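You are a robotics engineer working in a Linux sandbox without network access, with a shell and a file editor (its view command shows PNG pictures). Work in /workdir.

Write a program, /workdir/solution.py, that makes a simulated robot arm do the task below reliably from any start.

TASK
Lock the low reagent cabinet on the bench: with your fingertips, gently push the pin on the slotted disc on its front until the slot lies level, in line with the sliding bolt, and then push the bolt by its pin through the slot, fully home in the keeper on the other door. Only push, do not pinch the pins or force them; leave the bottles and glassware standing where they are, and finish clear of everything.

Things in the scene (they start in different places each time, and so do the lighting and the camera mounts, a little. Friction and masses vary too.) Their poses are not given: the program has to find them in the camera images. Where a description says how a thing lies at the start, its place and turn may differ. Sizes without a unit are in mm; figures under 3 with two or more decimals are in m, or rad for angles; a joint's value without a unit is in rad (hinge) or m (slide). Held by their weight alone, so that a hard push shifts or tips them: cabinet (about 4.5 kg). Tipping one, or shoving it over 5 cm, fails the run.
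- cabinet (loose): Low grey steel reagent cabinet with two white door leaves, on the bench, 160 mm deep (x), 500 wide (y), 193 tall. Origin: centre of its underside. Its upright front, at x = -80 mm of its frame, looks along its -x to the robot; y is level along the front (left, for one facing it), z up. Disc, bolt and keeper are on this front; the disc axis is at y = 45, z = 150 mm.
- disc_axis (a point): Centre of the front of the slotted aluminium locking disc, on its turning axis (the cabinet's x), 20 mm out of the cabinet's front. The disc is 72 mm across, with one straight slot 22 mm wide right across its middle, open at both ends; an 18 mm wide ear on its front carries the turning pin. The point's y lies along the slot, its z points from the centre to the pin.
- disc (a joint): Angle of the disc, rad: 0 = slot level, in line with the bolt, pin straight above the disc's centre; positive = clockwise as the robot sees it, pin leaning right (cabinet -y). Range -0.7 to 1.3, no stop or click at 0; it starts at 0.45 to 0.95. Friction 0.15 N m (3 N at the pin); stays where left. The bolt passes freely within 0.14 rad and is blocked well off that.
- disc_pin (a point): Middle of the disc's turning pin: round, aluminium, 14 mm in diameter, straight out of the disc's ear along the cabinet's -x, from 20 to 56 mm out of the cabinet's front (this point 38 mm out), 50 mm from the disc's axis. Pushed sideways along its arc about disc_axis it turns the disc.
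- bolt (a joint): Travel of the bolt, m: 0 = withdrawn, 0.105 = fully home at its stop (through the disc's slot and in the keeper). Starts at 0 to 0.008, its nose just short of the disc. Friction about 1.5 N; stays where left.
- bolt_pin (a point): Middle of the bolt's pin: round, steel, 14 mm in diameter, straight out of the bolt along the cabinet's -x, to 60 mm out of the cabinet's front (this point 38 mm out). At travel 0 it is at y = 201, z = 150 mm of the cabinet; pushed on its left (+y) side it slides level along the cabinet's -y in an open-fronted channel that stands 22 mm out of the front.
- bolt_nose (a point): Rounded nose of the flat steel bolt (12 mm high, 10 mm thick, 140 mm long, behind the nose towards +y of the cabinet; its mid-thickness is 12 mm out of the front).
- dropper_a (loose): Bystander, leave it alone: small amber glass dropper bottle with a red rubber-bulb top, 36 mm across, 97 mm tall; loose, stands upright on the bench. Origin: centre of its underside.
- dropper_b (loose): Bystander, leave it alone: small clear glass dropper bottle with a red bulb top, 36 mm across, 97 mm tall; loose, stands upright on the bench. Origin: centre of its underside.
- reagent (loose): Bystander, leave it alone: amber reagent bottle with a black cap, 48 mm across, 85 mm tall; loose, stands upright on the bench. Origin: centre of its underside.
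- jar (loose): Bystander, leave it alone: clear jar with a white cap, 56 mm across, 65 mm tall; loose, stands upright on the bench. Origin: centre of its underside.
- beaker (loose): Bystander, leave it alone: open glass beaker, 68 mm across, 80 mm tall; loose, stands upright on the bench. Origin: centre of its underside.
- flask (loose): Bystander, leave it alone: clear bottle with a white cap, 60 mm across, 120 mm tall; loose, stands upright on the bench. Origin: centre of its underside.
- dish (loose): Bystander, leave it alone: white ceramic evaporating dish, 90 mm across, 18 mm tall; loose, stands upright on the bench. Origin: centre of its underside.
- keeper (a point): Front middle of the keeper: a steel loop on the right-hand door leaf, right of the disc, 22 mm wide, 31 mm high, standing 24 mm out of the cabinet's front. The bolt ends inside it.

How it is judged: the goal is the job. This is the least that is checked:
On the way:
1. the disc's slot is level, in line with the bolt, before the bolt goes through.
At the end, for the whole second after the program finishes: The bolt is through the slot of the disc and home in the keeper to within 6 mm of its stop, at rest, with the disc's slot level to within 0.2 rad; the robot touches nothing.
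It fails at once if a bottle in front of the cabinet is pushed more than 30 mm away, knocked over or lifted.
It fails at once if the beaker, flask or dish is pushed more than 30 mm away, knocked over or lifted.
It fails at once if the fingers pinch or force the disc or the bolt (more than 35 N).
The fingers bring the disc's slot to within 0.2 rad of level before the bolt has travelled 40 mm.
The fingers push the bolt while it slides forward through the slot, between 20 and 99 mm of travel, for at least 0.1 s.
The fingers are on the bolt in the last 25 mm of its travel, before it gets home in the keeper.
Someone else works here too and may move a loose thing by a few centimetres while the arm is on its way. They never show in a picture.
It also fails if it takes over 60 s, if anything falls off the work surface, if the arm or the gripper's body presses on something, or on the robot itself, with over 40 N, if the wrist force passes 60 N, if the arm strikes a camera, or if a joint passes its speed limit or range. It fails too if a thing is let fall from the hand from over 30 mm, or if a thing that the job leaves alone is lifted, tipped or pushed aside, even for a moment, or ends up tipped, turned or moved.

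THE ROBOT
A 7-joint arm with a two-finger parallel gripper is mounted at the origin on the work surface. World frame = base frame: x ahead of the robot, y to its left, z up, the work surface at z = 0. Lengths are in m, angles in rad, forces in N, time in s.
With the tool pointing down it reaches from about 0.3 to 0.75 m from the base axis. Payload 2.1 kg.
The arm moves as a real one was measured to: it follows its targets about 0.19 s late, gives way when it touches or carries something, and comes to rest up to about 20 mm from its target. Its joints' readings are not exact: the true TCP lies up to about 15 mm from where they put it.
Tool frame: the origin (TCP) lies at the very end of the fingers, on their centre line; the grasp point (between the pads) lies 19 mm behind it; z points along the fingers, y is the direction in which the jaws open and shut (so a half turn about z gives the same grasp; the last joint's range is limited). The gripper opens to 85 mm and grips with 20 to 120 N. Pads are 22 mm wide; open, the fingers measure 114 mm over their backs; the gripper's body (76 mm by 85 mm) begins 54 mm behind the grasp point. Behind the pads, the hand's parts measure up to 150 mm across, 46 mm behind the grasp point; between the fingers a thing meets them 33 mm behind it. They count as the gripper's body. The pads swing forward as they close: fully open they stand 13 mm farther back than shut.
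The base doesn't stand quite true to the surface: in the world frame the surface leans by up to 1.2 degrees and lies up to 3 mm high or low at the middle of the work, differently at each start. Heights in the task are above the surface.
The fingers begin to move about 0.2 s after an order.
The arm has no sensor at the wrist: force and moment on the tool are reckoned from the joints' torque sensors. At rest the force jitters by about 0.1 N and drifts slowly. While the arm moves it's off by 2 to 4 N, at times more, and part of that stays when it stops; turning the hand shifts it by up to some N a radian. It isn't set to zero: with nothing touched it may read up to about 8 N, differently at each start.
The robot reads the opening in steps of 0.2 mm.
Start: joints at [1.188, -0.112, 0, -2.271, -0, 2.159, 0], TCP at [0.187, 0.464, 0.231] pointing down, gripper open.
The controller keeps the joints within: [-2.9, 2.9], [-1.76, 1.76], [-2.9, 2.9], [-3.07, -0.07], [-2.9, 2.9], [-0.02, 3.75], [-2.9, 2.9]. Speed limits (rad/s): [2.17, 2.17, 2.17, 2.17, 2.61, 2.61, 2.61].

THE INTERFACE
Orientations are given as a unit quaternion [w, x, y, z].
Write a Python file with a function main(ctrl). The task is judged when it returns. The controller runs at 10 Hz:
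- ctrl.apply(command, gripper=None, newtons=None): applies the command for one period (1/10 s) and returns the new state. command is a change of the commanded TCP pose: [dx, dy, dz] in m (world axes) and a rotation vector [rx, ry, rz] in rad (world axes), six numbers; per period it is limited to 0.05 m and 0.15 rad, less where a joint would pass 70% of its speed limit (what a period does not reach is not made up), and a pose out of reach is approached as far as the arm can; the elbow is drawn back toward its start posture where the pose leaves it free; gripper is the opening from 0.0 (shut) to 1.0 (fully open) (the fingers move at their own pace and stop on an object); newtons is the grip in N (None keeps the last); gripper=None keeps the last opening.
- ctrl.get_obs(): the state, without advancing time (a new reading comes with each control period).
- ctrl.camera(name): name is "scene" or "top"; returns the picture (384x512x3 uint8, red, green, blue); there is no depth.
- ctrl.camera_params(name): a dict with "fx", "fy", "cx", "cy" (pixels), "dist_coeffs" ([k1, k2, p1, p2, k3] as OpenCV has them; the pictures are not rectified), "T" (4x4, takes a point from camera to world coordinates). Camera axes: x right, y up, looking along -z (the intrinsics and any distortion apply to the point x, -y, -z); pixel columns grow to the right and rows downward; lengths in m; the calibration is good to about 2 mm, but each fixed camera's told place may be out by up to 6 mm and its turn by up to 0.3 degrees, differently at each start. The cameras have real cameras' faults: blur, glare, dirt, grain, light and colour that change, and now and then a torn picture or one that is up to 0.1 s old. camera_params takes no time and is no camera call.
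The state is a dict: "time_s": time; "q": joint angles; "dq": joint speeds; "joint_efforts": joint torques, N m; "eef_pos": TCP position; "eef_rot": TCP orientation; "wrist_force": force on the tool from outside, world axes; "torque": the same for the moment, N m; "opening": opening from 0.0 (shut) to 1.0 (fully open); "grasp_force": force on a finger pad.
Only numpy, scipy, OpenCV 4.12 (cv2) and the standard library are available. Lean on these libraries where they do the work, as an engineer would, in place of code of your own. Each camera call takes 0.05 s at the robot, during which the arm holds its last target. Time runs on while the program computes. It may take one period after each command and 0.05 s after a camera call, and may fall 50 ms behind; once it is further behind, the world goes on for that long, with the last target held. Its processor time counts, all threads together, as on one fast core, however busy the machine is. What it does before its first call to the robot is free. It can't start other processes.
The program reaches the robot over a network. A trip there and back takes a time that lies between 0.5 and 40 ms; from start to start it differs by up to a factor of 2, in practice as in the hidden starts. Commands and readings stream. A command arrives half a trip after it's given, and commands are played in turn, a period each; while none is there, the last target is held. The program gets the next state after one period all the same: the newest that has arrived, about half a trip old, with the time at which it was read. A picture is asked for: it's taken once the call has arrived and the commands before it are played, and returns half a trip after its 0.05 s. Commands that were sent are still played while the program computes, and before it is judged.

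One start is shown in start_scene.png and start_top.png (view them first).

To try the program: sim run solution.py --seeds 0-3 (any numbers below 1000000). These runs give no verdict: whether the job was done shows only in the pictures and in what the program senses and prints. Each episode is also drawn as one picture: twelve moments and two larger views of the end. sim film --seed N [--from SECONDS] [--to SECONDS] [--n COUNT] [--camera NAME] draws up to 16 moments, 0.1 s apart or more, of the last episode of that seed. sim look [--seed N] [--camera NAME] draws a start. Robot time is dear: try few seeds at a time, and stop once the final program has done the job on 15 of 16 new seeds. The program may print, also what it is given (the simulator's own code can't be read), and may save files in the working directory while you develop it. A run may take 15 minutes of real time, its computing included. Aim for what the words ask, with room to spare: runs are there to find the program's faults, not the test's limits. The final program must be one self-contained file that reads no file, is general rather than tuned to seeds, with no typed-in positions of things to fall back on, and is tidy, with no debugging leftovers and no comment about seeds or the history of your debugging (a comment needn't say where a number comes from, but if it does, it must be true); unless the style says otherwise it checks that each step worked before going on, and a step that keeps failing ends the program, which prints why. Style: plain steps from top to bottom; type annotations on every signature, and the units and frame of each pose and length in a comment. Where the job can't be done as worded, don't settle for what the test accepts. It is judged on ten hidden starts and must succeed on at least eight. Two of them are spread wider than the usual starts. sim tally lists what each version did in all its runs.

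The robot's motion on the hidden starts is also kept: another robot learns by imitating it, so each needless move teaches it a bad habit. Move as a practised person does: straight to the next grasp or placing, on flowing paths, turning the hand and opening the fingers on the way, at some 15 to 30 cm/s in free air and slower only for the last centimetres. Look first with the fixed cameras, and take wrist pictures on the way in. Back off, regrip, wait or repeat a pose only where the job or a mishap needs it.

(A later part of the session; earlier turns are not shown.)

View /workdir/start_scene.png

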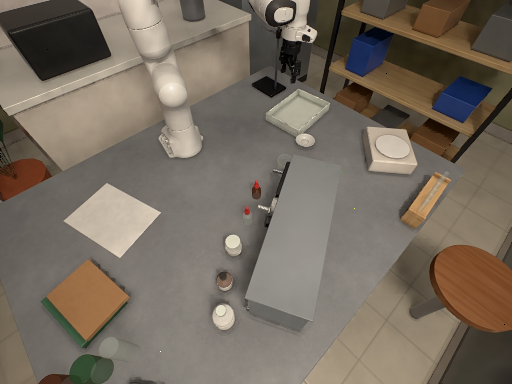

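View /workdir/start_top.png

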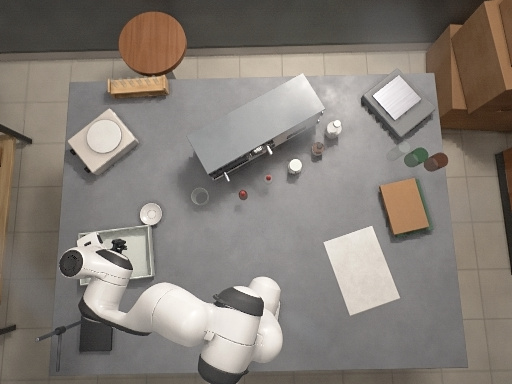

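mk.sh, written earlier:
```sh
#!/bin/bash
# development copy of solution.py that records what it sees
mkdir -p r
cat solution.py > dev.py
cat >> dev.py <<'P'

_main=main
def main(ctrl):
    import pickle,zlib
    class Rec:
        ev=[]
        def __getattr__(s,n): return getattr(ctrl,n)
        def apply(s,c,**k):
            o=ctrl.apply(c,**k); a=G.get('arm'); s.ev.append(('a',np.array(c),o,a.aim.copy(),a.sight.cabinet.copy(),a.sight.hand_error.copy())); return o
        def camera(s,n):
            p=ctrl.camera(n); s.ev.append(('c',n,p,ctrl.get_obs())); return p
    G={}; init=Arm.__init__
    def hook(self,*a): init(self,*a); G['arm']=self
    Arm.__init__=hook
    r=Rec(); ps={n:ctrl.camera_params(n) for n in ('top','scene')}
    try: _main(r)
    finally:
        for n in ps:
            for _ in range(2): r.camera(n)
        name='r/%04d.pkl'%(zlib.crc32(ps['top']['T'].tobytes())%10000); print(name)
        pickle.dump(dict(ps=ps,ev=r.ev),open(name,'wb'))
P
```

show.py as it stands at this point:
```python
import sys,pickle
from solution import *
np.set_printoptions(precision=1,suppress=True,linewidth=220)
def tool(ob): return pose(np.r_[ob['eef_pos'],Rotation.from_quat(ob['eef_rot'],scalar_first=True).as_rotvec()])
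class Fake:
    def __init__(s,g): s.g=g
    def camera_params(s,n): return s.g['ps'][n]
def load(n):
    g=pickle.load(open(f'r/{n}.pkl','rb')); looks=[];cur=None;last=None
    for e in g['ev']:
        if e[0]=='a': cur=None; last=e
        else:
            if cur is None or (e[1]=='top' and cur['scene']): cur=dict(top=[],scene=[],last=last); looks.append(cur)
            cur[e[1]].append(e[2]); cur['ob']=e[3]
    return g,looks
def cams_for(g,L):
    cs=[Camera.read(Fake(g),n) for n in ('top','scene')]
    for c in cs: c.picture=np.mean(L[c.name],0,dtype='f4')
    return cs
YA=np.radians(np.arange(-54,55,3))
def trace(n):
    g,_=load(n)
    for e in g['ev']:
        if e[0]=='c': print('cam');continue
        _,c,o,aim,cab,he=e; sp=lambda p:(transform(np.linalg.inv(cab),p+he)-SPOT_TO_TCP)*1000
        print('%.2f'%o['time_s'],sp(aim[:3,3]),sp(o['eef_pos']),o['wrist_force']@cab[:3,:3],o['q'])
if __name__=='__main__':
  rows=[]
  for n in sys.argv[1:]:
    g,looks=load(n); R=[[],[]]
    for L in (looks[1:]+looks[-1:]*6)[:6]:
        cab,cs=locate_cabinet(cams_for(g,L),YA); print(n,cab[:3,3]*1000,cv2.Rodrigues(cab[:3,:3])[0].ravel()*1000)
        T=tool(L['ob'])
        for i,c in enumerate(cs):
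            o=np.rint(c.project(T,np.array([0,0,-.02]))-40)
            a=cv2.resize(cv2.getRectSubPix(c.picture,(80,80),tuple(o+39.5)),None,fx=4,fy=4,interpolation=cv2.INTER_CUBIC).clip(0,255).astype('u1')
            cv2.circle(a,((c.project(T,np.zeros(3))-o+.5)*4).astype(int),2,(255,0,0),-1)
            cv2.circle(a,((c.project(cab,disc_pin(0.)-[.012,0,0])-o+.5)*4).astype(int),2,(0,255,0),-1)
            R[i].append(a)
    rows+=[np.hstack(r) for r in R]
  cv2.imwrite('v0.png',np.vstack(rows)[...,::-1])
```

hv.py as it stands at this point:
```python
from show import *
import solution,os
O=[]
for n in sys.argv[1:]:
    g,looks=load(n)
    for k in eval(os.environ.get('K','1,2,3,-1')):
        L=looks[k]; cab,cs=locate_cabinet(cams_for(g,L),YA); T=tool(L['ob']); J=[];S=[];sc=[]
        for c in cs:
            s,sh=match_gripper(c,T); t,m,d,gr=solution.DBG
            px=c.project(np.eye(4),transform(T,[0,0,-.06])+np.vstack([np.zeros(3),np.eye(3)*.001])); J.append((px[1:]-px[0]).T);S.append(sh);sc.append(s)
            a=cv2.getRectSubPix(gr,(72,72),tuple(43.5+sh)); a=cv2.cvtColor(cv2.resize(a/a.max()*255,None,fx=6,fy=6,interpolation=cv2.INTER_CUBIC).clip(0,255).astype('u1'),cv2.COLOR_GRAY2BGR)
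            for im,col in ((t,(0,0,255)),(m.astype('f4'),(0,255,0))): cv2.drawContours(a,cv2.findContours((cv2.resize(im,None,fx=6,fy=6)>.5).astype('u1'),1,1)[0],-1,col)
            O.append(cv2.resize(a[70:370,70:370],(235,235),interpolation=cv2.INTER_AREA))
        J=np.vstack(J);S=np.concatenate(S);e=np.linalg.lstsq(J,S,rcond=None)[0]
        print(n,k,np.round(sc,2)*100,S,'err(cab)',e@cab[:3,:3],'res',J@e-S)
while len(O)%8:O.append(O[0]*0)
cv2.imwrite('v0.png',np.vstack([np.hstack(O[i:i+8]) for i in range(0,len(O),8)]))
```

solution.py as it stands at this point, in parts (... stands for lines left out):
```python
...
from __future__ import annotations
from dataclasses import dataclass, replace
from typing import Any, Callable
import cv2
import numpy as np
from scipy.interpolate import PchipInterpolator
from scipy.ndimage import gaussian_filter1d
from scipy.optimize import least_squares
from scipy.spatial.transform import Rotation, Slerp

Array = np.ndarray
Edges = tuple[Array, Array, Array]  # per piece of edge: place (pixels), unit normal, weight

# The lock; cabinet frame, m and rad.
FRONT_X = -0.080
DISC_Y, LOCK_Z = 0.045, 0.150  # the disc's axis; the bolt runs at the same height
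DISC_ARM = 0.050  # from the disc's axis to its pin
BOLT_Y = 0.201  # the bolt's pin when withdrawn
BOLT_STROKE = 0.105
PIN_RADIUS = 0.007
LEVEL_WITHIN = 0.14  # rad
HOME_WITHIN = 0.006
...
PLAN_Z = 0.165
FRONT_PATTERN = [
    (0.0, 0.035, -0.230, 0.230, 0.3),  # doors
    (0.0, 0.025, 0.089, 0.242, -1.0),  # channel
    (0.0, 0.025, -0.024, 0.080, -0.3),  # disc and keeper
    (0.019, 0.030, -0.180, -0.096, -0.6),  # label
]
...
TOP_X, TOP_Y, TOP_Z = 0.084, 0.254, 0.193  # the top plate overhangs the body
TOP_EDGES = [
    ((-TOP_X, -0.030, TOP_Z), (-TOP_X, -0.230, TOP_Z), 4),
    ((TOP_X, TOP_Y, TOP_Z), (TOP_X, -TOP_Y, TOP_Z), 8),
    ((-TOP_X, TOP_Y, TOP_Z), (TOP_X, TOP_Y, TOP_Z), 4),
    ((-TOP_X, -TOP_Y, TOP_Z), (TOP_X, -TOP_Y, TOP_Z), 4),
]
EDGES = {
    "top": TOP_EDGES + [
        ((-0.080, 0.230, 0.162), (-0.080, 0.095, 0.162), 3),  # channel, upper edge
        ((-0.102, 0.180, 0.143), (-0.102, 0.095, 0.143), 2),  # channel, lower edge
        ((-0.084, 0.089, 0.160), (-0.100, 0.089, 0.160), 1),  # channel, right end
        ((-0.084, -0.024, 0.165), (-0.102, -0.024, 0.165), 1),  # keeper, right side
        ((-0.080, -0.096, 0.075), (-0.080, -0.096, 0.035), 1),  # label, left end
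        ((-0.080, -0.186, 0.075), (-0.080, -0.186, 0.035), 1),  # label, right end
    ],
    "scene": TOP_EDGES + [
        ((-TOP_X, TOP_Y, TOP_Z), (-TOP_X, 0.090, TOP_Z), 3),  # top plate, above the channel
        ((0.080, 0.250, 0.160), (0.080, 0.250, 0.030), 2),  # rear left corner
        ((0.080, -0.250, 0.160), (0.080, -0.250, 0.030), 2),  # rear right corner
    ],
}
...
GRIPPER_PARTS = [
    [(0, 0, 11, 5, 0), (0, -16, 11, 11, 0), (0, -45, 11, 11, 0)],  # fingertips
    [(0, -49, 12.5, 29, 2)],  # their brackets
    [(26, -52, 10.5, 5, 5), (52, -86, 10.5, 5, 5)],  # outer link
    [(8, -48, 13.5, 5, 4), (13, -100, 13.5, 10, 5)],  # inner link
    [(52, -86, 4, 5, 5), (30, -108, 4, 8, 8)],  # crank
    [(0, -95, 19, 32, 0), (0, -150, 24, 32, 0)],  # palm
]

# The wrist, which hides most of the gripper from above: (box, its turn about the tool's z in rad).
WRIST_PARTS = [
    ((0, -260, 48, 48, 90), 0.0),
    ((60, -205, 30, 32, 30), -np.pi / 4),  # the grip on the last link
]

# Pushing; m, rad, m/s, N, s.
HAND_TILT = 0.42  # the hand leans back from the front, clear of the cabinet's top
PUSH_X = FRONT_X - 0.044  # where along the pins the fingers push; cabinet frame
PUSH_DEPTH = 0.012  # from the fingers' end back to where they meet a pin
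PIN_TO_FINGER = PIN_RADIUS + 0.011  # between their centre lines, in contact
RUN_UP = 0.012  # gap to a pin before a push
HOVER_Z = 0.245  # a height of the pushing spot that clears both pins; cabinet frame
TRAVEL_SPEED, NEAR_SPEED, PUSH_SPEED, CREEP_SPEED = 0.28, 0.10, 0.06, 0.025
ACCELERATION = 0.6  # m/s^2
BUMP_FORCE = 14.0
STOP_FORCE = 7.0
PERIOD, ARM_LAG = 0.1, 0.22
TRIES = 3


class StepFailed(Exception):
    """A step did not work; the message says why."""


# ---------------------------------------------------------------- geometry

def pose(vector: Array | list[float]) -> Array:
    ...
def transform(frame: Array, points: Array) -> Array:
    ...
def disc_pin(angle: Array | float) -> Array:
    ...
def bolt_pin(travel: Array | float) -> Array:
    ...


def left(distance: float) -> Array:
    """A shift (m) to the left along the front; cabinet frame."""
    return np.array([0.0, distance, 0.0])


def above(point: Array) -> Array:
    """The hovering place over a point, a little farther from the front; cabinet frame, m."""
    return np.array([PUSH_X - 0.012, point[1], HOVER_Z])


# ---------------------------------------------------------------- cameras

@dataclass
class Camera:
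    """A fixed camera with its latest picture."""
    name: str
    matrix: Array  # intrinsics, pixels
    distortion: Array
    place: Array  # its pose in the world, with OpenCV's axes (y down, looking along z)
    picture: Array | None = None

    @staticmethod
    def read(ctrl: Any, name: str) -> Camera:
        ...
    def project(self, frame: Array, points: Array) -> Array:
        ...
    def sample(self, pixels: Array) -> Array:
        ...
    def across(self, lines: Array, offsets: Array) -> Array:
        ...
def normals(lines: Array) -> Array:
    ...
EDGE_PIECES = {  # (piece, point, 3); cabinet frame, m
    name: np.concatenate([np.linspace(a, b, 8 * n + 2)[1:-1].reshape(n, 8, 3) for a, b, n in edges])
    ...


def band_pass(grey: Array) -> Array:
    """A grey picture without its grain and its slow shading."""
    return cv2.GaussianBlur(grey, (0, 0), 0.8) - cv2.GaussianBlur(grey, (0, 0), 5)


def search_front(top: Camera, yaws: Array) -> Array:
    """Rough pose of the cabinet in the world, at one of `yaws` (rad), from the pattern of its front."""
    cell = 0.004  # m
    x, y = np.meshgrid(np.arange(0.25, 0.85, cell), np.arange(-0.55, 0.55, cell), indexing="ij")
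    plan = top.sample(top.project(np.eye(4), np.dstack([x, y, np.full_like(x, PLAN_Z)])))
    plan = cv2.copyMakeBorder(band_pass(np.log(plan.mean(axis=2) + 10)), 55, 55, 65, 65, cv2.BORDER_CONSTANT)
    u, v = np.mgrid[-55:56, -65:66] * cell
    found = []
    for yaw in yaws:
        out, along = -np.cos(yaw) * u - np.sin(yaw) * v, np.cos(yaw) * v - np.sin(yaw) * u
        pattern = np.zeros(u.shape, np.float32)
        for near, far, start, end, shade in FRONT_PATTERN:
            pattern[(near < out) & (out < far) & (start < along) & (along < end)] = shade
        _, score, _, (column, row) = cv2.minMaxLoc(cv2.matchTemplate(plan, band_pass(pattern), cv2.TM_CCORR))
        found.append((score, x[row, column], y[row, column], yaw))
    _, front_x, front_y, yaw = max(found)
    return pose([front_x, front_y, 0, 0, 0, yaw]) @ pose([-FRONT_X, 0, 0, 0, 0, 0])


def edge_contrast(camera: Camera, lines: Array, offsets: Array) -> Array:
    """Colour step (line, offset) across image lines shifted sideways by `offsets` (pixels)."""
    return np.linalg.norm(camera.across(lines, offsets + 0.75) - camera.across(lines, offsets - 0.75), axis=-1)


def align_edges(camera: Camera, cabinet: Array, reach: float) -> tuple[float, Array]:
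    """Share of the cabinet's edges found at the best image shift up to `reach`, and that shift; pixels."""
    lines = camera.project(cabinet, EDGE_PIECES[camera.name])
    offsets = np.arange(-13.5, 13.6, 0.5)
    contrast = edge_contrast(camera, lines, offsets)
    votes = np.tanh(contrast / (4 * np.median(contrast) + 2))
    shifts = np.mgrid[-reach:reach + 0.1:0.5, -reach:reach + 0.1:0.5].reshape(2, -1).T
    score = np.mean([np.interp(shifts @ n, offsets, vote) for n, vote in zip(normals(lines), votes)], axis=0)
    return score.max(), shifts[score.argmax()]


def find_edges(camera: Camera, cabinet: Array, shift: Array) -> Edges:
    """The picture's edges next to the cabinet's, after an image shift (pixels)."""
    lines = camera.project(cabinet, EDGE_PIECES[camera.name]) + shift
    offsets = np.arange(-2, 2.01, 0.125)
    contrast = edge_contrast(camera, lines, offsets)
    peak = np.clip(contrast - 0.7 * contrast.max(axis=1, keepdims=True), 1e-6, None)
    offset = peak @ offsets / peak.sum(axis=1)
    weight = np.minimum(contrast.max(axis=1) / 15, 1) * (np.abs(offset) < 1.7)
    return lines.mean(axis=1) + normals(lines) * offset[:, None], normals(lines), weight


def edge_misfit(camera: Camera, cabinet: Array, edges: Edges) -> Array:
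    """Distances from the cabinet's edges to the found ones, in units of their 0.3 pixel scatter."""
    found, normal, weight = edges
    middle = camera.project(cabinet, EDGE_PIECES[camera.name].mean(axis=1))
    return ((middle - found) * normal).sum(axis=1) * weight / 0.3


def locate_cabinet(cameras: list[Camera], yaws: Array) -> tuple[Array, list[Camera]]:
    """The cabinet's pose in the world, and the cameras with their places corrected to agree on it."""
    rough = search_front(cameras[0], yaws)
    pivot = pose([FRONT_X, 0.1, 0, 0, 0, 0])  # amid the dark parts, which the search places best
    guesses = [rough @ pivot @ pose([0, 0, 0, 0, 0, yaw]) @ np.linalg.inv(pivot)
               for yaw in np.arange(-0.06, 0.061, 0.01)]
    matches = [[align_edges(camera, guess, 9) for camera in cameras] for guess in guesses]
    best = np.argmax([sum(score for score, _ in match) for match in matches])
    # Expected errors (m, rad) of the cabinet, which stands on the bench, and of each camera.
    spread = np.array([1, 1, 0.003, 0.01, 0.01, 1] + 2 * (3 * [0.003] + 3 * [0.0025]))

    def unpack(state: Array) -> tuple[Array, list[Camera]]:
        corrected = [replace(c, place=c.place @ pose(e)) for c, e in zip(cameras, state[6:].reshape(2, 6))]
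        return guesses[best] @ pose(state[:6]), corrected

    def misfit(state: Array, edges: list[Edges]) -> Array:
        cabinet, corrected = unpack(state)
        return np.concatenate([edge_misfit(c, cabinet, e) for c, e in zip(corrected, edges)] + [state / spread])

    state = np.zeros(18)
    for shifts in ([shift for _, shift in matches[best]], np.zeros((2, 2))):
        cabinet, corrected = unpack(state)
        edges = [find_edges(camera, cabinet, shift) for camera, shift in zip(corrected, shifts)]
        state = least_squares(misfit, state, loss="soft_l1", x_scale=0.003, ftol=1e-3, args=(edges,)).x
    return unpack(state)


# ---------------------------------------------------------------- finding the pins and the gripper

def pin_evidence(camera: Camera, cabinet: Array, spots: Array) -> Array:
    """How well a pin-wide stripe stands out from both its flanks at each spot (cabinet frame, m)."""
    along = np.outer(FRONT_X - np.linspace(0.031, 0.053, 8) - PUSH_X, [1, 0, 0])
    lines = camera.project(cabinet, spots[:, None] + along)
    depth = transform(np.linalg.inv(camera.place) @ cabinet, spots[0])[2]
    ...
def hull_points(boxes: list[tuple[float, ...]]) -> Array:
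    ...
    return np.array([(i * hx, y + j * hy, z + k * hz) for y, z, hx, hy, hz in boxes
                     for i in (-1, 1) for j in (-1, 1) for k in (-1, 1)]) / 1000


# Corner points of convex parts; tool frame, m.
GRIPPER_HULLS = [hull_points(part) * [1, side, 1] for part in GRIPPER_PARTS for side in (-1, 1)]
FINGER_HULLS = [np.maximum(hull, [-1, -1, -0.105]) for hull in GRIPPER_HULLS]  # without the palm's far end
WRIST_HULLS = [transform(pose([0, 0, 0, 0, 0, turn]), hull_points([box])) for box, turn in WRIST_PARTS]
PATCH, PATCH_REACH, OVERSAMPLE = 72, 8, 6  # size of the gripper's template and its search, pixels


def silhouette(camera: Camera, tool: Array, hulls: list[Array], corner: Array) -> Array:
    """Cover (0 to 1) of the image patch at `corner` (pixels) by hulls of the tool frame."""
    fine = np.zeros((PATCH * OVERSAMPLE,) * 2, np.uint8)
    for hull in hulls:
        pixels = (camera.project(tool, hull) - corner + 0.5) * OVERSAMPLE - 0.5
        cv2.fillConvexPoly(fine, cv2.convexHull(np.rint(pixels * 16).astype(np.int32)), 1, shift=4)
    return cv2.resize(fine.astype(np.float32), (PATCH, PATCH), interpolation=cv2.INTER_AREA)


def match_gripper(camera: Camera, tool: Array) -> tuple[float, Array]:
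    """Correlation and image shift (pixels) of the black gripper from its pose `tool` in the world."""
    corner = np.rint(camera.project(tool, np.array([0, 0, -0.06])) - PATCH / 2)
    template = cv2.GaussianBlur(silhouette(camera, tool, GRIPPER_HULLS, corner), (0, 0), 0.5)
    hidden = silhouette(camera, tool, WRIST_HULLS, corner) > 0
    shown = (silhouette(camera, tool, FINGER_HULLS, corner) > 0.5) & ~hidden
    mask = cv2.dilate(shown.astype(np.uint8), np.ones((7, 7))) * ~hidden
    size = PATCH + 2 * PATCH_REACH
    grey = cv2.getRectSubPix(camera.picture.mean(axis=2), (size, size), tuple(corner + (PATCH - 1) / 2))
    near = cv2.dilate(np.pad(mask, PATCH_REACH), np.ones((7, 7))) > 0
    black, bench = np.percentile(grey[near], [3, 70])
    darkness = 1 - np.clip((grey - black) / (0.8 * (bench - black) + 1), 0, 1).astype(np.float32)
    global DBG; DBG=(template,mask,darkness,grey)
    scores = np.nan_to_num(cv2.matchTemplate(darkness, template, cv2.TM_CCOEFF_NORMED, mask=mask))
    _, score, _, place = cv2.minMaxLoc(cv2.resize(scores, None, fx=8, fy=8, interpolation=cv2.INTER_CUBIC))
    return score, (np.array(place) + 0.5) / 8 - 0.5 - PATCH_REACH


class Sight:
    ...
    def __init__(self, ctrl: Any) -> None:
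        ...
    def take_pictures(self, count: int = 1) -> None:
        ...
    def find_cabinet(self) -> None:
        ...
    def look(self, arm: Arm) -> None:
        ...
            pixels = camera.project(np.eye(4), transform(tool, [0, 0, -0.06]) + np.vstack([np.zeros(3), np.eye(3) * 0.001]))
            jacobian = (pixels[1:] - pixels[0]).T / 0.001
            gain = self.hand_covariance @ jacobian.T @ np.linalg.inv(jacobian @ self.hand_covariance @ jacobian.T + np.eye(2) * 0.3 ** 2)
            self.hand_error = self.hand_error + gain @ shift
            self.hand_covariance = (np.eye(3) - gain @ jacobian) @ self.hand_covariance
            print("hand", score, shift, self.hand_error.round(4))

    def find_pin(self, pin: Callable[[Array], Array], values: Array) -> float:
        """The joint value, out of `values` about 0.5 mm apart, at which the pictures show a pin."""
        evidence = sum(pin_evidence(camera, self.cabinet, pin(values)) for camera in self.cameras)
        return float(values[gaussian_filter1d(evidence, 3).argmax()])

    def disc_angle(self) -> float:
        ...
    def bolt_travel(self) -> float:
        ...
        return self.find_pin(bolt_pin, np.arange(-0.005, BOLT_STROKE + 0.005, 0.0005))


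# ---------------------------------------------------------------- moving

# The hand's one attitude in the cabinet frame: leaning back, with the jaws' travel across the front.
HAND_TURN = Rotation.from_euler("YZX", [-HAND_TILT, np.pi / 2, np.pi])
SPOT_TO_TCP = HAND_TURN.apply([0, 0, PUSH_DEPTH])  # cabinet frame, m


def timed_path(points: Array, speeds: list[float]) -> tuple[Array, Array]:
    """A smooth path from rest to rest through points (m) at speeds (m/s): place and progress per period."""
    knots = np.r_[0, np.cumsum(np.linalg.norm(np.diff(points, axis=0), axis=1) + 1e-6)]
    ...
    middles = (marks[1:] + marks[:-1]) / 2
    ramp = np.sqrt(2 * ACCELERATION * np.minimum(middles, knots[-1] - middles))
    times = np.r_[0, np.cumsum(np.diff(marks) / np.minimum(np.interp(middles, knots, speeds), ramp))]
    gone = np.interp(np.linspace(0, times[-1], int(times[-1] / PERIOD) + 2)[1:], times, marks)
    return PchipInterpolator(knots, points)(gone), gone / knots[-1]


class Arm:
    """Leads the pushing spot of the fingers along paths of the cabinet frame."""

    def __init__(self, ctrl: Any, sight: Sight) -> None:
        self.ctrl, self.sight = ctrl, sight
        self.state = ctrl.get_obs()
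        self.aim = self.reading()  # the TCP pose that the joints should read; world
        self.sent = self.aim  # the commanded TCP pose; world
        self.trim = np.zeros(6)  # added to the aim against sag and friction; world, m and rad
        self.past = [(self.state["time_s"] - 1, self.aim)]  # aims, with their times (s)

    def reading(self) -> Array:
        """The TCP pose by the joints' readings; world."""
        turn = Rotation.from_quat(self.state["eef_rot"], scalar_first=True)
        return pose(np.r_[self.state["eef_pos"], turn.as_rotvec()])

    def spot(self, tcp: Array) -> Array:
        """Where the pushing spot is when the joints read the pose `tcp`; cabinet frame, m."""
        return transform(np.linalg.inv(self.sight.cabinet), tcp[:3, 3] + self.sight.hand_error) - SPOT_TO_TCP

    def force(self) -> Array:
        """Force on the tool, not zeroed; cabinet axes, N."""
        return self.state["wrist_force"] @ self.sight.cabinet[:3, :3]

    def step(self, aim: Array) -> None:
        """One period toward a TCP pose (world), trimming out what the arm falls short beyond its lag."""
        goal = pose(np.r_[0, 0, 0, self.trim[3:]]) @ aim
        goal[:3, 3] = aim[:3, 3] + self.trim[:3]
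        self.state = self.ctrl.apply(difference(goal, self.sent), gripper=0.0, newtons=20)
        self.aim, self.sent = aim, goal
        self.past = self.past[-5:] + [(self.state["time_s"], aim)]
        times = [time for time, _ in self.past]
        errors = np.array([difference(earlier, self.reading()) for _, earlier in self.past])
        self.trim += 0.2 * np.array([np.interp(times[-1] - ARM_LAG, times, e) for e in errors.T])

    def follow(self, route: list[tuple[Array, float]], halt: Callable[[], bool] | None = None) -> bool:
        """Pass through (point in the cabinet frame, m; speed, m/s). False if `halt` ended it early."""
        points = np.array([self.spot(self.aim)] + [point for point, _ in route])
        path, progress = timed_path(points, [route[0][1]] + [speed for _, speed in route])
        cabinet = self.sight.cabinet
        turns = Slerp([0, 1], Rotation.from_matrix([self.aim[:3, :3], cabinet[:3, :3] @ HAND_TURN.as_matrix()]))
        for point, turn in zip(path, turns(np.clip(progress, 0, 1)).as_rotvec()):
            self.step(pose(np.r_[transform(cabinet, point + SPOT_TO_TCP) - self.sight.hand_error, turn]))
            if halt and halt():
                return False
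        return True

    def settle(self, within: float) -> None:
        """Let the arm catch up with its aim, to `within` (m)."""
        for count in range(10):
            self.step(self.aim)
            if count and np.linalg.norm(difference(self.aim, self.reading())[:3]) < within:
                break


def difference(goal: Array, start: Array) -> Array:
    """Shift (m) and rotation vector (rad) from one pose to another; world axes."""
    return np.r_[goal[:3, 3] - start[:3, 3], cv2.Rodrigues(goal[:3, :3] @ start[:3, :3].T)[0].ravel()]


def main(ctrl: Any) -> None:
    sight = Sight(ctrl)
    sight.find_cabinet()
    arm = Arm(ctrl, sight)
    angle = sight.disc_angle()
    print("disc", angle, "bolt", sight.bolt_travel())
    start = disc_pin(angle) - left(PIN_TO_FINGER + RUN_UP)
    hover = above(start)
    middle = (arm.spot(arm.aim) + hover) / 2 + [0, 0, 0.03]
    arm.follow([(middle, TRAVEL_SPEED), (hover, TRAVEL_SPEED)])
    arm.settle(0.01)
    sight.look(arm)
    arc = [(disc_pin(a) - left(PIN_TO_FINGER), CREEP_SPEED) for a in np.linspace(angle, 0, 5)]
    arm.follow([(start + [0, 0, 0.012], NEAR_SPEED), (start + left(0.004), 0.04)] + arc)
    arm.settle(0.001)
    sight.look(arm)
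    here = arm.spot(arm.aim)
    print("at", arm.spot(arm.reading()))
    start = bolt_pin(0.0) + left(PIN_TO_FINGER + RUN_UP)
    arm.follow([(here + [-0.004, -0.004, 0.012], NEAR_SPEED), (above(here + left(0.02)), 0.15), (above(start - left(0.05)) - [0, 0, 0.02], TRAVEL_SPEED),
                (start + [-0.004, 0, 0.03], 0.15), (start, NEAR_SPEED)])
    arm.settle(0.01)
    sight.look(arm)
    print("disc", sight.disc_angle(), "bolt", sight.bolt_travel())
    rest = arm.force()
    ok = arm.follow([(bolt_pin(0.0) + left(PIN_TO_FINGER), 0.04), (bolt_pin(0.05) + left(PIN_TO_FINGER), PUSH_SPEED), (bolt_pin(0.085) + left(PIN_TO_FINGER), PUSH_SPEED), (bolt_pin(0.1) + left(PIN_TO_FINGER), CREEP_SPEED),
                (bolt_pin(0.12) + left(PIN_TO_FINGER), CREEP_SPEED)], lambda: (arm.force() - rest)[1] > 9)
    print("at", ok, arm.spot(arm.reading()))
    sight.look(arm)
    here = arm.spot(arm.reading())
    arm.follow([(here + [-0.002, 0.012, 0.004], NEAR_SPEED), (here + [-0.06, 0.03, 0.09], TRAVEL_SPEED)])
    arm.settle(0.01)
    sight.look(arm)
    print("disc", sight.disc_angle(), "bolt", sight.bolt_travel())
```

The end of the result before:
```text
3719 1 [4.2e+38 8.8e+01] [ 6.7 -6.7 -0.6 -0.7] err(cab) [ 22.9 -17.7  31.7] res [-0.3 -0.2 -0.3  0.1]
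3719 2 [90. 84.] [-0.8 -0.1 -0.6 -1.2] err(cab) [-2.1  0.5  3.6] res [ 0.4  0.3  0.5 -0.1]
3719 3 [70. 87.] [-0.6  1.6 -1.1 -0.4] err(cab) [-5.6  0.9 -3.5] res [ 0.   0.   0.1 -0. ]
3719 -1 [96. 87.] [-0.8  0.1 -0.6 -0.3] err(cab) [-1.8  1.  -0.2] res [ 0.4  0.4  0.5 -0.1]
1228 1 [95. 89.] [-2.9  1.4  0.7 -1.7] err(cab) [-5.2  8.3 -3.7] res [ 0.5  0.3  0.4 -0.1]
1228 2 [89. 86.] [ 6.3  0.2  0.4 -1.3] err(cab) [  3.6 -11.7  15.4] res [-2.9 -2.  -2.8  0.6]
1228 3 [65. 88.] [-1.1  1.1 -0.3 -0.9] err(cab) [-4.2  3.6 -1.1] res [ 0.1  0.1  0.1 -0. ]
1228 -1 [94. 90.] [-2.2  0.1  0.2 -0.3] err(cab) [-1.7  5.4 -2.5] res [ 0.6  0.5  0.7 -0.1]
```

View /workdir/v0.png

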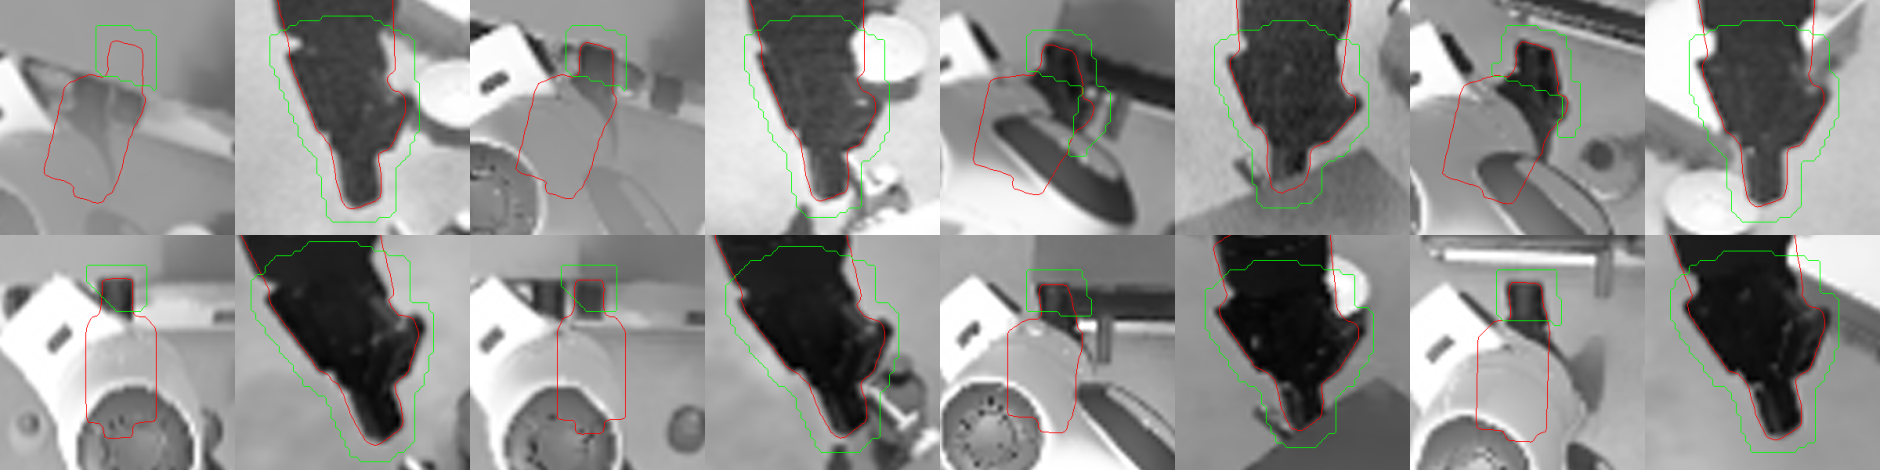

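```bash
cd /workdir; python3 - <<'E'
s=open('solution.py').read()

a=s.index("# Pushing; m");b=s.index("class StepFailed")
s=s[:a]+'''PATCH, PATCH_REACH, OVERSAMPLE = 72, 8, 6  # the gripper's template: size and search in pixels, fineness
CABINET_MATCH = 0.65  # least share of its edges that must be found
GRIPPER_MATCH = 0.7  # least correlation of its outline

# Motion. The "spot" is the place on the fingers' centre line that passes the pins.
HAND_TILT = 0.42  # rad; the hand leans back from the front, clear of the cabinet's top
SPOT_DEPTH = 0.011  # m from the fingers' end
PUSH_X = FRONT_X - 0.047  # where along the pins the fingers push; cabinet frame, m
PASS_X, PASS_Z = FRONT_X - 0.075, 0.235  # the spot clears both pins here; cabinet frame, m
VIEW_X, VIEW_Z = FRONT_X - 0.105, 0.240  # both cameras see the gripper well here; cabinet frame, m
PIN_TO_SPOT = PIN_RADIUS + 0.011  # m, in contact
RUN_UP = 0.013  # m of gap before a push
PIN_WIPE = 0.015  # m that the fingers slide up past the disc's pin per rad of its turn
TRAVEL_SPEED, NEAR_SPEED, SLIDE_SPEED, CREEP_SPEED = 0.28, 0.13, 0.07, 0.028  # m/s
ACCELERATION = 0.6  # m/s^2
BUMP_FORCE, BOLT_FORCE = 9.0, 6.0  # N; a move, or the push of the bolt, stops at this force
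PERIOD, ARM_LAG = 0.1, 0.22  # s; the lag runs from a command to its reading
TRIES = 3


'''+s[b:]
s=s.replace("PATCH, PATCH_REACH, OVERSAMPLE = 72, 8, 6  # size of the gripper's template and its search, pixels\n","")

a=s.index("def above(");b=s.index("# ---------------------------------------------------------------- cameras")
s=s[:a]+'''def difference(goal: Array, start: Array) -> Array:
    """Shift (m) and rotation vector (rad) from one pose to another; world axes."""
    return np.r_[goal[:3, 3] - start[:3, 3], cv2.Rodrigues(goal[:3, :3] @ start[:3, :3].T)[0].ravel()]


def tcp_reading(state: dict[str, Any]) -> Array:
    """The TCP's pose in the world by the joints' readings."""
    turn = Rotation.from_quat(state["eef_rot"], scalar_first=True)
    return pose(np.r_[state["eef_pos"], turn.as_rotvec()])


'''+s[b:]
s=s.replace("    picture: Array | None = None\n","    picture: Array | None = None\n    tcp: Array | None = None  # the TCP's pose in the world as read with the picture\n")

s=s.replace('''def search_front(top: Camera, yaws: Array) -> Array:
    """Rough pose of the cabinet in the world, at one of `yaws` (rad), from the pattern of its front."""''','''def search_front(top: Camera) -> Array:
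    """Rough pose of the cabinet in the world, from the pattern of its front."""''').replace("for yaw in yaws:","for yaw in np.radians(np.arange(-54, 55, 3)):")

a=s.index("def align_edges(");b=s.index("def find_edges(")
s=s[:a]+'''def align_edges(camera: Camera, cabinet: Array) -> tuple[float, Array]:
    """Share of the cabinet's edges found at the best image shift, and that shift (pixels)."""
    lines = camera.project(cabinet, EDGE_PIECES[camera.name])
    offsets = np.arange(-13.5, 13.6, 0.5)
    contrast = edge_contrast(camera, lines, offsets)
    votes = np.tanh(contrast / (4 * np.median(contrast) + 2))
    shifts = np.mgrid[-9:9.1:0.5, -9:9.1:0.5].reshape(2, -1).T
    share = np.mean([np.interp(shifts @ n, offsets, vote) for n, vote in zip(normals(lines), votes)], axis=0)
    best = np.argmax(share - 0.003 * np.linalg.norm(shifts, axis=1))
    return share[best], shifts[best]


def align_cabinet(cameras: list[Camera], rough: Array) -> tuple[float, Array, list[Array]]:
    """Best yaw near a rough cabinet pose (world): share of edges found, the pose, each image's shift."""
    pivot = pose([FRONT_X, 0.1, 0, 0, 0, 0])  # amid the dark parts, which the search places best
    options = []
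    for yaw in np.arange(-0.06, 0.061, 0.01):
        cabinet = rough @ pivot @ pose([0, 0, 0, 0, 0, yaw]) @ np.linalg.inv(pivot)
        shares, shifts = zip(*(align_edges(camera, cabinet) for camera in cameras))
        options.append((np.mean(shares), cabinet, list(shifts)))
    return max(options, key=lambda option: option[0])


'''+s[b:]
a=s.index("def locate_cabinet(");b=s.index("# ---------------------------------------------------------------- finding the pins")
s=s[:a]+'''def fit_cabinet(cameras: list[Camera], start: Array, shifts: list[Array],
                calibrate: bool) -> tuple[Array, list[Camera]]:
    """The cabinet's pose (world) and the cameras, fitted to the edges near `start` plus image shifts.

    The cabinet only slides and turns on the bench unless `calibrate` is set. Then its height and
    lean and both cameras' places are fitted too, each within its expected error.
    """
    spread = np.array([1, 1, 0.003, 0.01, 0.01, 1] + 2 * (3 * [0.003] + 3 * [0.0025]))  # m and rad
    free = np.eye(18) if calibrate else np.eye(18)[[0, 1, 5]]

    def unpack(state: Array) -> tuple[Array, list[Camera]]:
        slide, *errors = (state @ free).reshape(3, 6)
        return start @ pose(slide), [replace(c, place=c.place @ pose(e)) for c, e in zip(cameras, errors)]

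    def misfit(state: Array, edges: list[Edges]) -> Array:
        cabinet, corrected = unpack(state)
        distances = [edge_misfit(camera, cabinet, found) for camera, found in zip(corrected, edges)]
        return np.concatenate(distances + [state @ free / spread])

    state = np.zeros(len(free))
    for round_shifts in (shifts, np.zeros((2, 2))):
        cabinet, corrected = unpack(state)
        edges = [find_edges(camera, cabinet, shift) for camera, shift in zip(corrected, round_shifts)]
        state = least_squares(misfit, state, loss="soft_l1", x_scale=0.003, ftol=1e-3, args=(edges,)).x
    return unpack(state)


'''+s[b:]

a=s.index("def match_gripper(");b=s.index("    def find_pin(")
s=s[:a]+'''def match_gripper(camera: Camera, tool: Array, doubt: Array) -> tuple[float, Array]:
    """Correlation and image shift (pixels) of the black gripper from its pose `tool` in the world.

    `doubt` is the covariance of that shift (pixels squared); unlikely shifts count for less.
    """
    corner = np.rint(camera.project(tool, GRIPPER_MIDDLE) - PATCH / 2)
    template = cv2.GaussianBlur(silhouette(camera, tool, GRIPPER_HULLS, corner), (0, 0), 0.5)
    hidden = silhouette(camera, tool, WRIST_HULLS, corner) > 0
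    shown = (silhouette(camera, tool, FINGER_HULLS, corner) > 0.5) & ~hidden
    if shown.sum() < 20:
        return 0.0, np.zeros(2)
    mask = cv2.dilate(shown.astype(np.uint8), np.ones((7, 7))) * ~hidden
    size = PATCH + 2 * PATCH_REACH
    grey = cv2.getRectSubPix(camera.picture.mean(axis=2), (size, size), tuple(corner + (PATCH - 1) / 2))
    near = cv2.dilate(np.pad(mask, PATCH_REACH), np.ones((7, 7))) > 0
    black, bench = np.percentile(grey[near], [3, 70])
    darkness = 1 - np.clip((grey - black) / (0.8 * (bench - black) + 1), 0, 1).astype(np.float32)
    global DBG; DBG=(template,mask,darkness,grey)
    scores = cv2.matchTemplate(darkness, template, cv2.TM_CCOEFF_NORMED, mask=mask)
    scores = cv2.resize(np.where(np.abs(scores) < 1, scores, 0), None, fx=8, fy=8, interpolation=cv2.INTER_CUBIC)
    axis = (np.arange(len(scores)) + 0.5) / 8 - 0.5 - PATCH_REACH
    shifts = np.dstack(np.meshgrid(axis, axis)).reshape(-1, 2)
    surprise = (shifts @ np.linalg.inv(doubt) * shifts).sum(axis=1)
    best = np.argmax(scores.ravel() - 0.03 * np.maximum(surprise - 6, 0))
    return scores.ravel()[best], shifts[best]


class Sight:
    """What the cameras have shown of the cabinet and of the error in the arm's readings."""

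    def __init__(self, ctrl: Any) -> None:
        self.ctrl = ctrl
        self.cameras = [Camera.read(ctrl, name) for name in ("top", "scene")]
        self.cabinet = np.eye(4)  # its pose in the world
        self.first_share = 0.0  # share of its edges that the first look found
        self.hand_error = np.zeros(3)  # the true TCP less its reading; world, m
        self.hand_doubt = np.eye(3) * 0.005 ** 2  # covariance of that error

    def take_pictures(self, count: int = 1) -> None:
        """Give each camera a new picture, the mean of `count`."""
        for camera in self.cameras:
            shots = [self.ctrl.camera(camera.name) for _ in range(count)]
            camera.picture = np.mean(shots, axis=0, dtype=np.float32)
            camera.tcp = tcp_reading(self.ctrl.get_obs())

    def find_cabinet(self) -> None:
        """Find the cabinet anywhere on the bench and make the cameras agree on it."""
        for _ in range(TRIES):
            self.take_pictures(2)
            self.first_share, start, shifts = align_cabinet(self.cameras, search_front(self.cameras[0]))
            print("first", self.first_share)  #D
            if self.first_share > CABINET_MATCH:
                self.cabinet, self.cameras = fit_cabinet(self.cameras, start, shifts, calibrate=True)
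                print("  cab", self.cabinet[:3, 3].round(4), cv2.Rodrigues(self.cabinet[:3, :3])[0].ravel().round(3))  #D
                return
        raise StepFailed("the cabinet was not found in the pictures")

    def look_again(self) -> None:
        """Take new pictures and follow the cabinet, which may have been moved."""
        for _ in range(TRIES):
            self.take_pictures()
            match = align_cabinet(self.cameras, self.cabinet)
            if match[0] < 0.9 * self.first_share:
                found = search_front(self.cameras[0])
                slide = np.linalg.inv(self.cabinet) @ found
                rough = self.cabinet @ pose([*slide[:2, 3], 0, 0, 0, np.arctan2(slide[1, 0], slide[0, 0])])
                match = max(match, align_cabinet(self.cameras, rough), key=lambda option: option[0])
            share, start, shifts = match
            if share > 0.75 * self.first_share:
                old = self.cabinet  #D
                self.cabinet, _ = fit_cabinet(self.cameras, start, shifts, calibrate=False)
                print("look t=%.1f share %.2f moved" % (self.ctrl.get_obs()["time_s"], share), (difference(self.cabinet, old)[[0, 1, 5]] * 1000).round(1))  #D
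                return
        raise StepFailed("the cabinet was lost from the pictures")

    def find_hand(self, from_above: bool) -> bool:
        """Refine the hand's error from the latest pictures (a Kalman update). False if none shows it.

        The top picture helps only while the gripper is well away from the dark parts of the lock.
        """
        self.hand_doubt += np.eye(3) * (0.003 if from_above else 0.0007) ** 2
        seen = False
        top, scene = self.cameras
        for camera in (scene, top) if from_above else (scene,):
            tool = pose(np.r_[self.hand_error, 0, 0, 0]) @ camera.tcp
            nudged = transform(tool, GRIPPER_MIDDLE) + np.vstack([np.zeros(3), np.eye(3) * 0.001])
            pixels = camera.project(np.eye(4), nudged)
            jacobian = (pixels[1:] - pixels[0]).T / 0.001
            doubt = jacobian @ self.hand_doubt @ jacobian.T + np.eye(2) * 0.4 ** 2
            score, shift = match_gripper(camera, tool, doubt + np.eye(2) * 0.5 ** 2)
            if score > GRIPPER_MATCH:
                gain = self.hand_doubt @ jacobian.T @ np.linalg.inv(doubt)
                self.hand_error = self.hand_error + gain @ shift
                self.hand_doubt = self.hand_doubt - gain @ jacobian @ self.hand_doubt
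                seen = True
            print("  hand", camera.name, "%.2f" % score, shift.round(1), (self.hand_error @ self.cabinet[:3, :3] * 1000).round(1))  #D
        return seen

'''+s[b:]
s=s.replace("WRIST_HULLS = [","GRIPPER_MIDDLE = np.array([0, 0, -0.06])\nWRIST_HULLS = [")
s=s.replace("PUSH_DEPTH","SPOT_DEPTH")
a=s.index("class Arm:")
s=s[:a]+'''class Arm:
    """Leads the spot on the fingers along paths of the cabinet frame."""

    def __init__(self, ctrl: Any, sight: Sight) -> None:
        self.ctrl, self.sight = ctrl, sight
        self.states = 3 * [ctrl.get_obs()]  # the latest readings, newest last
        self.aim = tcp_reading(self.states[-1])  # the TCP pose that the joints should read; world
        self.sent = self.aim  # the commanded TCP pose; world
        self.trim = np.zeros(6)  # added to the aim against sag and friction; world axes, m and rad
        self.past_aims = [(self.states[-1]["time_s"] - 1, self.aim)]  # with their times, s

    def spot_at(self, reading: Array) -> Array:
        """The spot (cabinet frame, m) when the joints put the TCP at `reading` (world, m)."""
        return transform(np.linalg.inv(self.sight.cabinet), reading + self.sight.hand_error) - SPOT_TO_TCP

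    def spot(self, periods_ago: int = 0) -> Array:
        """Where the spot is, or lately was; cabinet frame, m."""
        return self.spot_at(self.states[-1 - periods_ago]["eef_pos"])

    def force(self) -> Array:
        """Force on the tool, not zeroed; cabinet axes, N."""
        return self.states[-1]["wrist_force"] @ self.sight.cabinet[:3, :3]

    def bump_guard(self) -> Callable[[], bool]:
        """A test of whether the force has since changed by more than any push here needs."""
        rest = self.force()
        return lambda: bool(np.linalg.norm(self.force() - rest) > BUMP_FORCE)

    def step(self, aim: Array) -> None:
        """One period toward a TCP pose (world), trimming out what the arm falls short beyond its lag."""
        goal = pose(np.r_[0, 0, 0, self.trim[3:]]) @ aim
        goal[:3, 3] = aim[:3, 3] + self.trim[:3]
        state = self.ctrl.apply(difference(goal, self.sent), gripper=0.0, newtons=20)
        self.aim, self.sent = aim, goal
        self.states = self.states[1:] + [state]
        self.past_aims = self.past_aims[-4:] + [(state["time_s"], aim)]
        times = [time for time, _ in self.past_aims]
        errors = np.array([difference(past, tcp_reading(state)) for _, past in self.past_aims])
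        self.trim += 0.2 * np.array([np.interp(times[-1] - ARM_LAG, times, e) for e in errors.T])

    def follow(self, route: Route, halt: Callable[[], bool] | None = None) -> bool:
        """Lead the spot along a route, turning the hand to its attitude. False if `halt` ended it."""
        points = np.array([self.spot_at(self.aim[:3, 3])] + [point for point, _ in route])
        path, progress = timed_path(points, [route[0][1]] + [speed for _, speed in route])
        cabinet = self.sight.cabinet
        attitudes = Rotation.from_matrix([self.aim[:3, :3], cabinet[:3, :3] @ HAND_TURN.as_matrix()])
        for point, turn in zip(path, Slerp([0, 1], attitudes)(progress).as_rotvec()):
            self.step(pose(np.r_[transform(cabinet, point + SPOT_TO_TCP) - self.sight.hand_error, turn]))
            if halt and halt():
                print("halt at", self.spot().round(4))  #D
                return False
        return True

    def settle(self, creep: float = 0.003) -> None:
        """Let the lagging arm catch up, until it moves less than `creep` (m) in a period."""
        for _ in range(8):
            self.step(self.aim)
            if np.linalg.norm(self.spot() - self.spot(1)) < creep:
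                break


# ---------------------------------------------------------------- the job

def leave_pin(arm: Arm, side: float) -> Route:
    """The start of a route that takes the fingers off a pin on whose left (+1) or right (-1) they are."""
    return [(arm.spot() + [-0.008, side * 0.013, 0.008], NEAR_SPEED)]


def go_to_view(arm: Arm, sight: Sight, lead_in: Route, y: float) -> None:
    """Bring the hand before the front at `y` (cabinet frame, m) and find cabinet and hand there."""
    arm.follow(lead_in + [(np.array([VIEW_X, y, VIEW_Z]), TRAVEL_SPEED)])
    arm.settle()
    for _ in range(TRIES):
        sight.look_again()
        if sight.find_hand(from_above=True):
            return
    raise StepFailed("the gripper was not found in the pictures")


def disc_push(angle: Array | float, goal: float, side: float) -> Array:
    """The spot (cabinet frame, m) that holds the pin at `angle` on its way to `goal` (rad).

    The fingers rise faster than the pin, so that their friction helps it up its arc. Dragging
    the other way it could lock the disc, and the cabinet would slide instead.
    """
    return disc_pin(angle) + [0, side * PIN_TO_SPOT, -PIN_WIPE * abs(angle - goal)]


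def turn_disc(arm: Arm, sight: Sight, angle: float, goal: float) -> Route:
    """Push the disc's pin from `angle` to `goal` (rad). Returns the route that leads clear of it."""
    side = -1.0 if angle > goal else 1.0
    start = disc_push(angle, goal, side) + [0, side * RUN_UP, -RUN_UP * min(abs(angle), 0.8)]
    route = [(np.array([PASS_X, start[1] + side * 0.004, start[2] + 0.02]), NEAR_SPEED), (start, 0.05)]
    route += [(disc_push(a, goal, side), CREEP_SPEED) for a in np.linspace(angle, goal, 5)]
    bumped = arm.bump_guard()
    if arm.follow(route, bumped):
        arm.settle(0.001)
        sight.look_again()
        sight.find_hand(from_above=False)
        end = disc_push(goal, goal, side)
        print("disc end", ((arm.spot() - end) * 1000).round(1))  #D
        if 0.003 < side * (arm.spot() - end)[1] < 0.02:  # still short, as the cabinet gave way
            arm.follow([(end, CREEP_SPEED)], bumped)
            arm.settle(0.001)
    return leave_pin(arm, side) + [(np.array([PASS_X, arm.spot()[1] + side * 0.006, PASS_Z]), NEAR_SPEED)]


def go_behind_bolt(arm: Arm, sight: Sight, lead_in: Route, travel: float) -> bool:
    """Set the fingers down left of the bolt's pin, at `travel` (m), and look. False after a bump."""
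    start = bolt_pin(travel) + left(PIN_TO_SPOT + RUN_UP)
    route = [(np.array([PASS_X - 0.005, start[1] - 0.07, PASS_Z - 0.01]), TRAVEL_SPEED),
             (np.array([PASS_X + 0.005, start[1], start[2] + 0.03]), NEAR_SPEED), (start, 0.08)]
    if not arm.follow(lead_in + route, arm.bump_guard()):
        return False
    arm.settle()
    sight.look_again()
    sight.find_hand(from_above=False)
    return True


def push_bolt(arm: Arm) -> float:
    """Push the bolt until it stops. Returns its travel (m), judged by where the fingers are."""
    start, rest = arm.spot(), arm.force()

    def stopped() -> bool:
        under_way = arm.spot()[1] < start[1] - 0.005
        stalled = under_way and (arm.spot(2) - arm.spot())[1] < 0.002
        return bool(stalled or (arm.force() - rest)[1] > BOLT_FORCE)

    stages = [(0.006, 0.04), (0.03, SLIDE_SPEED), (0.085, SLIDE_SPEED),
              (BOLT_STROKE - 0.005, CREEP_SPEED), (BOLT_STROKE + 0.02, CREEP_SPEED)]  # travel m, speed m/s
    route = [(bolt_pin(travel) + left(PIN_TO_SPOT), speed) for travel, speed in stages]
    arm.follow([stage for stage in route[:-1] if stage[0][1] < start[1] - 0.005] + route[-1:], stopped)
    return BOLT_Y + PIN_TO_SPOT - arm.spot()[1]


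def lock_cabinet(ctrl: Any) -> None:
    sight = Sight(ctrl)
    sight.find_cabinet()
    arm = Arm(ctrl, sight)
    angle = sight.disc_angle()
    print("disc", round(angle, 2))  #D
    view_y = disc_pin(angle)[1] - PIN_TO_SPOT - RUN_UP
    arch = (arm.spot() + [VIEW_X, view_y, VIEW_Z]) / 2 + [0, 0, 0.03]
    go_to_view(arm, sight, [(arch, TRAVEL_SPEED)], view_y)
    lead = turn_disc(arm, sight, angle, 0.0)
    go_behind_bolt(arm, sight, lead, 0.0)
    print("disc", round(sight.disc_angle(), 2))  #D
    travel = push_bolt(arm)
    print("travel by touch", round(travel, 4))  #D
    go_to_view(arm, sight, leave_pin(arm, 1), arm.spot()[1] + 0.03)
    print("disc", round(sight.disc_angle(), 2), "bolt", round(sight.bolt_travel(), 4))  #D


def main(ctrl: Any) -> None:
    try:
        lock_cabinet(ctrl)
    except StepFailed as reason:
        print(f"Stopped: {reason}.")
'''
s=s.replace("Edges = tuple","Route = list[tuple[Array, float]]  # points (cabinet frame, m), each with the speed there (m/s)\nEdges = tuple")
open('solution.py','w').write(s)
s=open('show.py').read()
s=s.replace("def trace(n)","""def locate_cabinet(cs,_):
    sh,st,shifts=align_cabinet(cs,search_front(cs[0])); return fit_cabinet(cs,st,shifts,True)
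def trace(n)""")
open('show.py','w').write(s)
E
sed -i 's/match_gripper(c,T)/match_gripper(c,T,np.eye(2)*4)/' hv.py; ./mk.sh; sim run dev.py --seeds 1-4
```

```text
seed 1: ran (15.87 s, 0.24 s of it while the program computed)
  peaks (forces smoothed over 0.04 s; joint_speed as a share of its limit): {'wrist_N': 6.68, 'joint_speed': 0.34}
  printed:
    first 0.9635356220587248
      cab [ 0.6344 -0.0683 -0.0025] [ 0.     0.014 -0.026]
    disc 0.72
    look t=3.6 share 0.97 moved [ 0.2  0.1 -0.9]
      hand scene 0.88 [ 1.2 -1.4] [0.  4.4 2.3]
      hand top 0.92 [-1.6  0.6] [-2.1  7.6 -1. ]
    look t=7.0 share 0.97 moved [-0.  -0.  -0.1]
      hand scene 0.85 [-0.8  0.4] [-2.7  6.6 -1.7]
    disc end [ 0.8 -0.6  1.4]
    look t=9.7 share 0.96 moved [-0.1 -0.2  0.2]
      hand scene 0.88 [-1.3  0.2] [-4.2  5.7 -2.8]
    disc -0.01
    halt at [-0.1276  0.1121  0.1514]
    travel by touch 0.1069
    look t=14.2 share 0.97 moved [-0.1 -0.   0.7]
      hand scene 0.90 [-0.3  0.3] [-4.4  4.8 -3.4]
      hand top 0.95 [-0.6 -0.8] [-3.1  5.3 -2.6]
    disc -0.03 bolt 0.106
    r/1228.pkl
seed 2: ran (15.61 s, 0.26 s of it while the program computed)
  peaks (forces smoothed over 0.04 s; joint_speed as a share of its limit): {'wrist_N': 5.08, 'joint_speed': 0.31}
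  printed:
    first 0.9509759153851373
      cab [ 6.430e-01 -1.249e-01 -3.000e-04] [ 0.015  0.011 -0.352]
    disc 0.68
    look t=3.7 share 0.97 moved [ 0.   0.3 -0.2]
      hand scene 0.84 [ 1.3 -0.8] [-0.3  4.   1.2]
      hand top 0.82 [-0.8  0.6] [-2.4  5.2 -1.3]
    look t=7.0 share 0.97 moved [-0.  -0.1 -0.1]
      hand scene 0.84 [-0.4  0.1] [-2.6  4.6 -1.4]
    disc end [-1.3 -0.6  0.8]
    look t=9.6 share 0.97 moved [0.1 0.1 0. ]
      hand scene 0.87 [-1.2 -0.4] [-4.2  3.7 -1.8]
    disc 0.0
    halt at [-0.128   0.1122  0.1512]
    travel by touch 0.1068
    look t=13.9 share 0.97 moved [-0.   0.1 -0.2]
      hand scene 0.84 [-0.3  0.2] [-4.2  2.9 -2.2]
      hand top 0.90 [-0.7 -1.6] [-1.7  3.7  0. ]
    disc 0.0 bolt 0.105
    r/1675.pkl
seed 3: ran (14.84 s, 0.26 s of it while the program computed)
  peaks (forces smoothed over 0.04 s; joint_speed as a share of its limit): {'wrist_N': 5.4, 'joint_speed': 0.34}
  printed:
    first 0.8632306481068543
      cab [ 6.798e-01  4.020e-02 -4.000e-04] [ 0.009 -0.007 -0.258]
    disc 0.51
    look t=3.3 share 0.89 moved [0.1 0.1 0.5]
      hand scene 0.84 [-0.8  0.1] [-1.1 -2.  -0.3]
      hand top 0.58 [-1.8  2.7] [-1.1 -2.  -0.3]
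    look t=6.2 share 0.91 moved [-0.   0.2 -0.1]
      hand scene 0.84 [-0.4 -0.2] [-2.4 -2.  -1. ]
    disc end [-0.1 -0.9 -0.7]
    look t=8.8 share 0.90 moved [-0.1 -0.2 -0.2]
      hand scene 0.85 [-1.2  0.3] [-5.9 -0.6 -5.7]
    disc -0.06
    halt at [-0.1284  0.1119  0.1508]
    travel by touch 0.1071
    look t=13.2 share 0.91 moved [0.  0.1 0.1]
      hand scene 0.89 [0.2 0.3] [-5.2 -0.3 -6.3]
      hand top 0.56 [-0.9  2.6] [-5.2 -0.3 -6.3]
    disc -0.08 bolt 0.1025
    r/5533.pkl
seed 4: ran (15.05 s, 0.36 s of it while the program computed)
  peaks (forces smoothed over 0.04 s; joint_speed as a share of its limit): {'wrist_N': 4.35, 'joint_speed': 0.34}
  printed:
    first 0.9703345823102183
      cab [ 6.386e-01  8.630e-02 -1.000e-04] [-0.001  0.015  0.032]
    disc 0.67
    look t=3.1 share 0.96 moved [ 0.1 -0.1  0.1]
      hand scene 0.88 [-0.8 -0.6] [-2.5 -0.9  1.2]
      hand top 0.85 [-1.8  0.8] [-5.4  3.8 -3.3]
    look t=6.4 share 0.93 moved [-0.1  0.1  0. ]
      hand scene 0.88 [-0.4  0.3] [-5.7  3.3 -3.9]
    disc end [-1.2 -1.1  0.5]
    look t=9.1 share 0.98 moved [ 0.1 -0.1 -0.4]
      hand scene 0.88 [-1.2  0.3] [-7.   2.6 -5.1]
    disc 0.03
    halt at [-0.1281  0.1134  0.1515]
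    travel by touch 0.1056
    look t=13.4 share 0.97 moved [-0.1  0.   0.8]
      hand scene 0.89 [-0.2  0.1] [-7.4  2.2 -5.3]
      hand top 0.84 [-1.1 -1.3] [-5.5  3.7 -4.5]
    disc 0.02 bolt 0.1055
    r/1428.pkl
seed 1 drawn, picture: /workdir/pics/film_21_1.png
seed 2 drawn, picture: /workdir/pics/film_21_2.png
seed 3 drawn, picture: /workdir/pics/film_21_3.png
seed 4 drawn, picture: /workdir/pics/film_21_4.png
4 run
```

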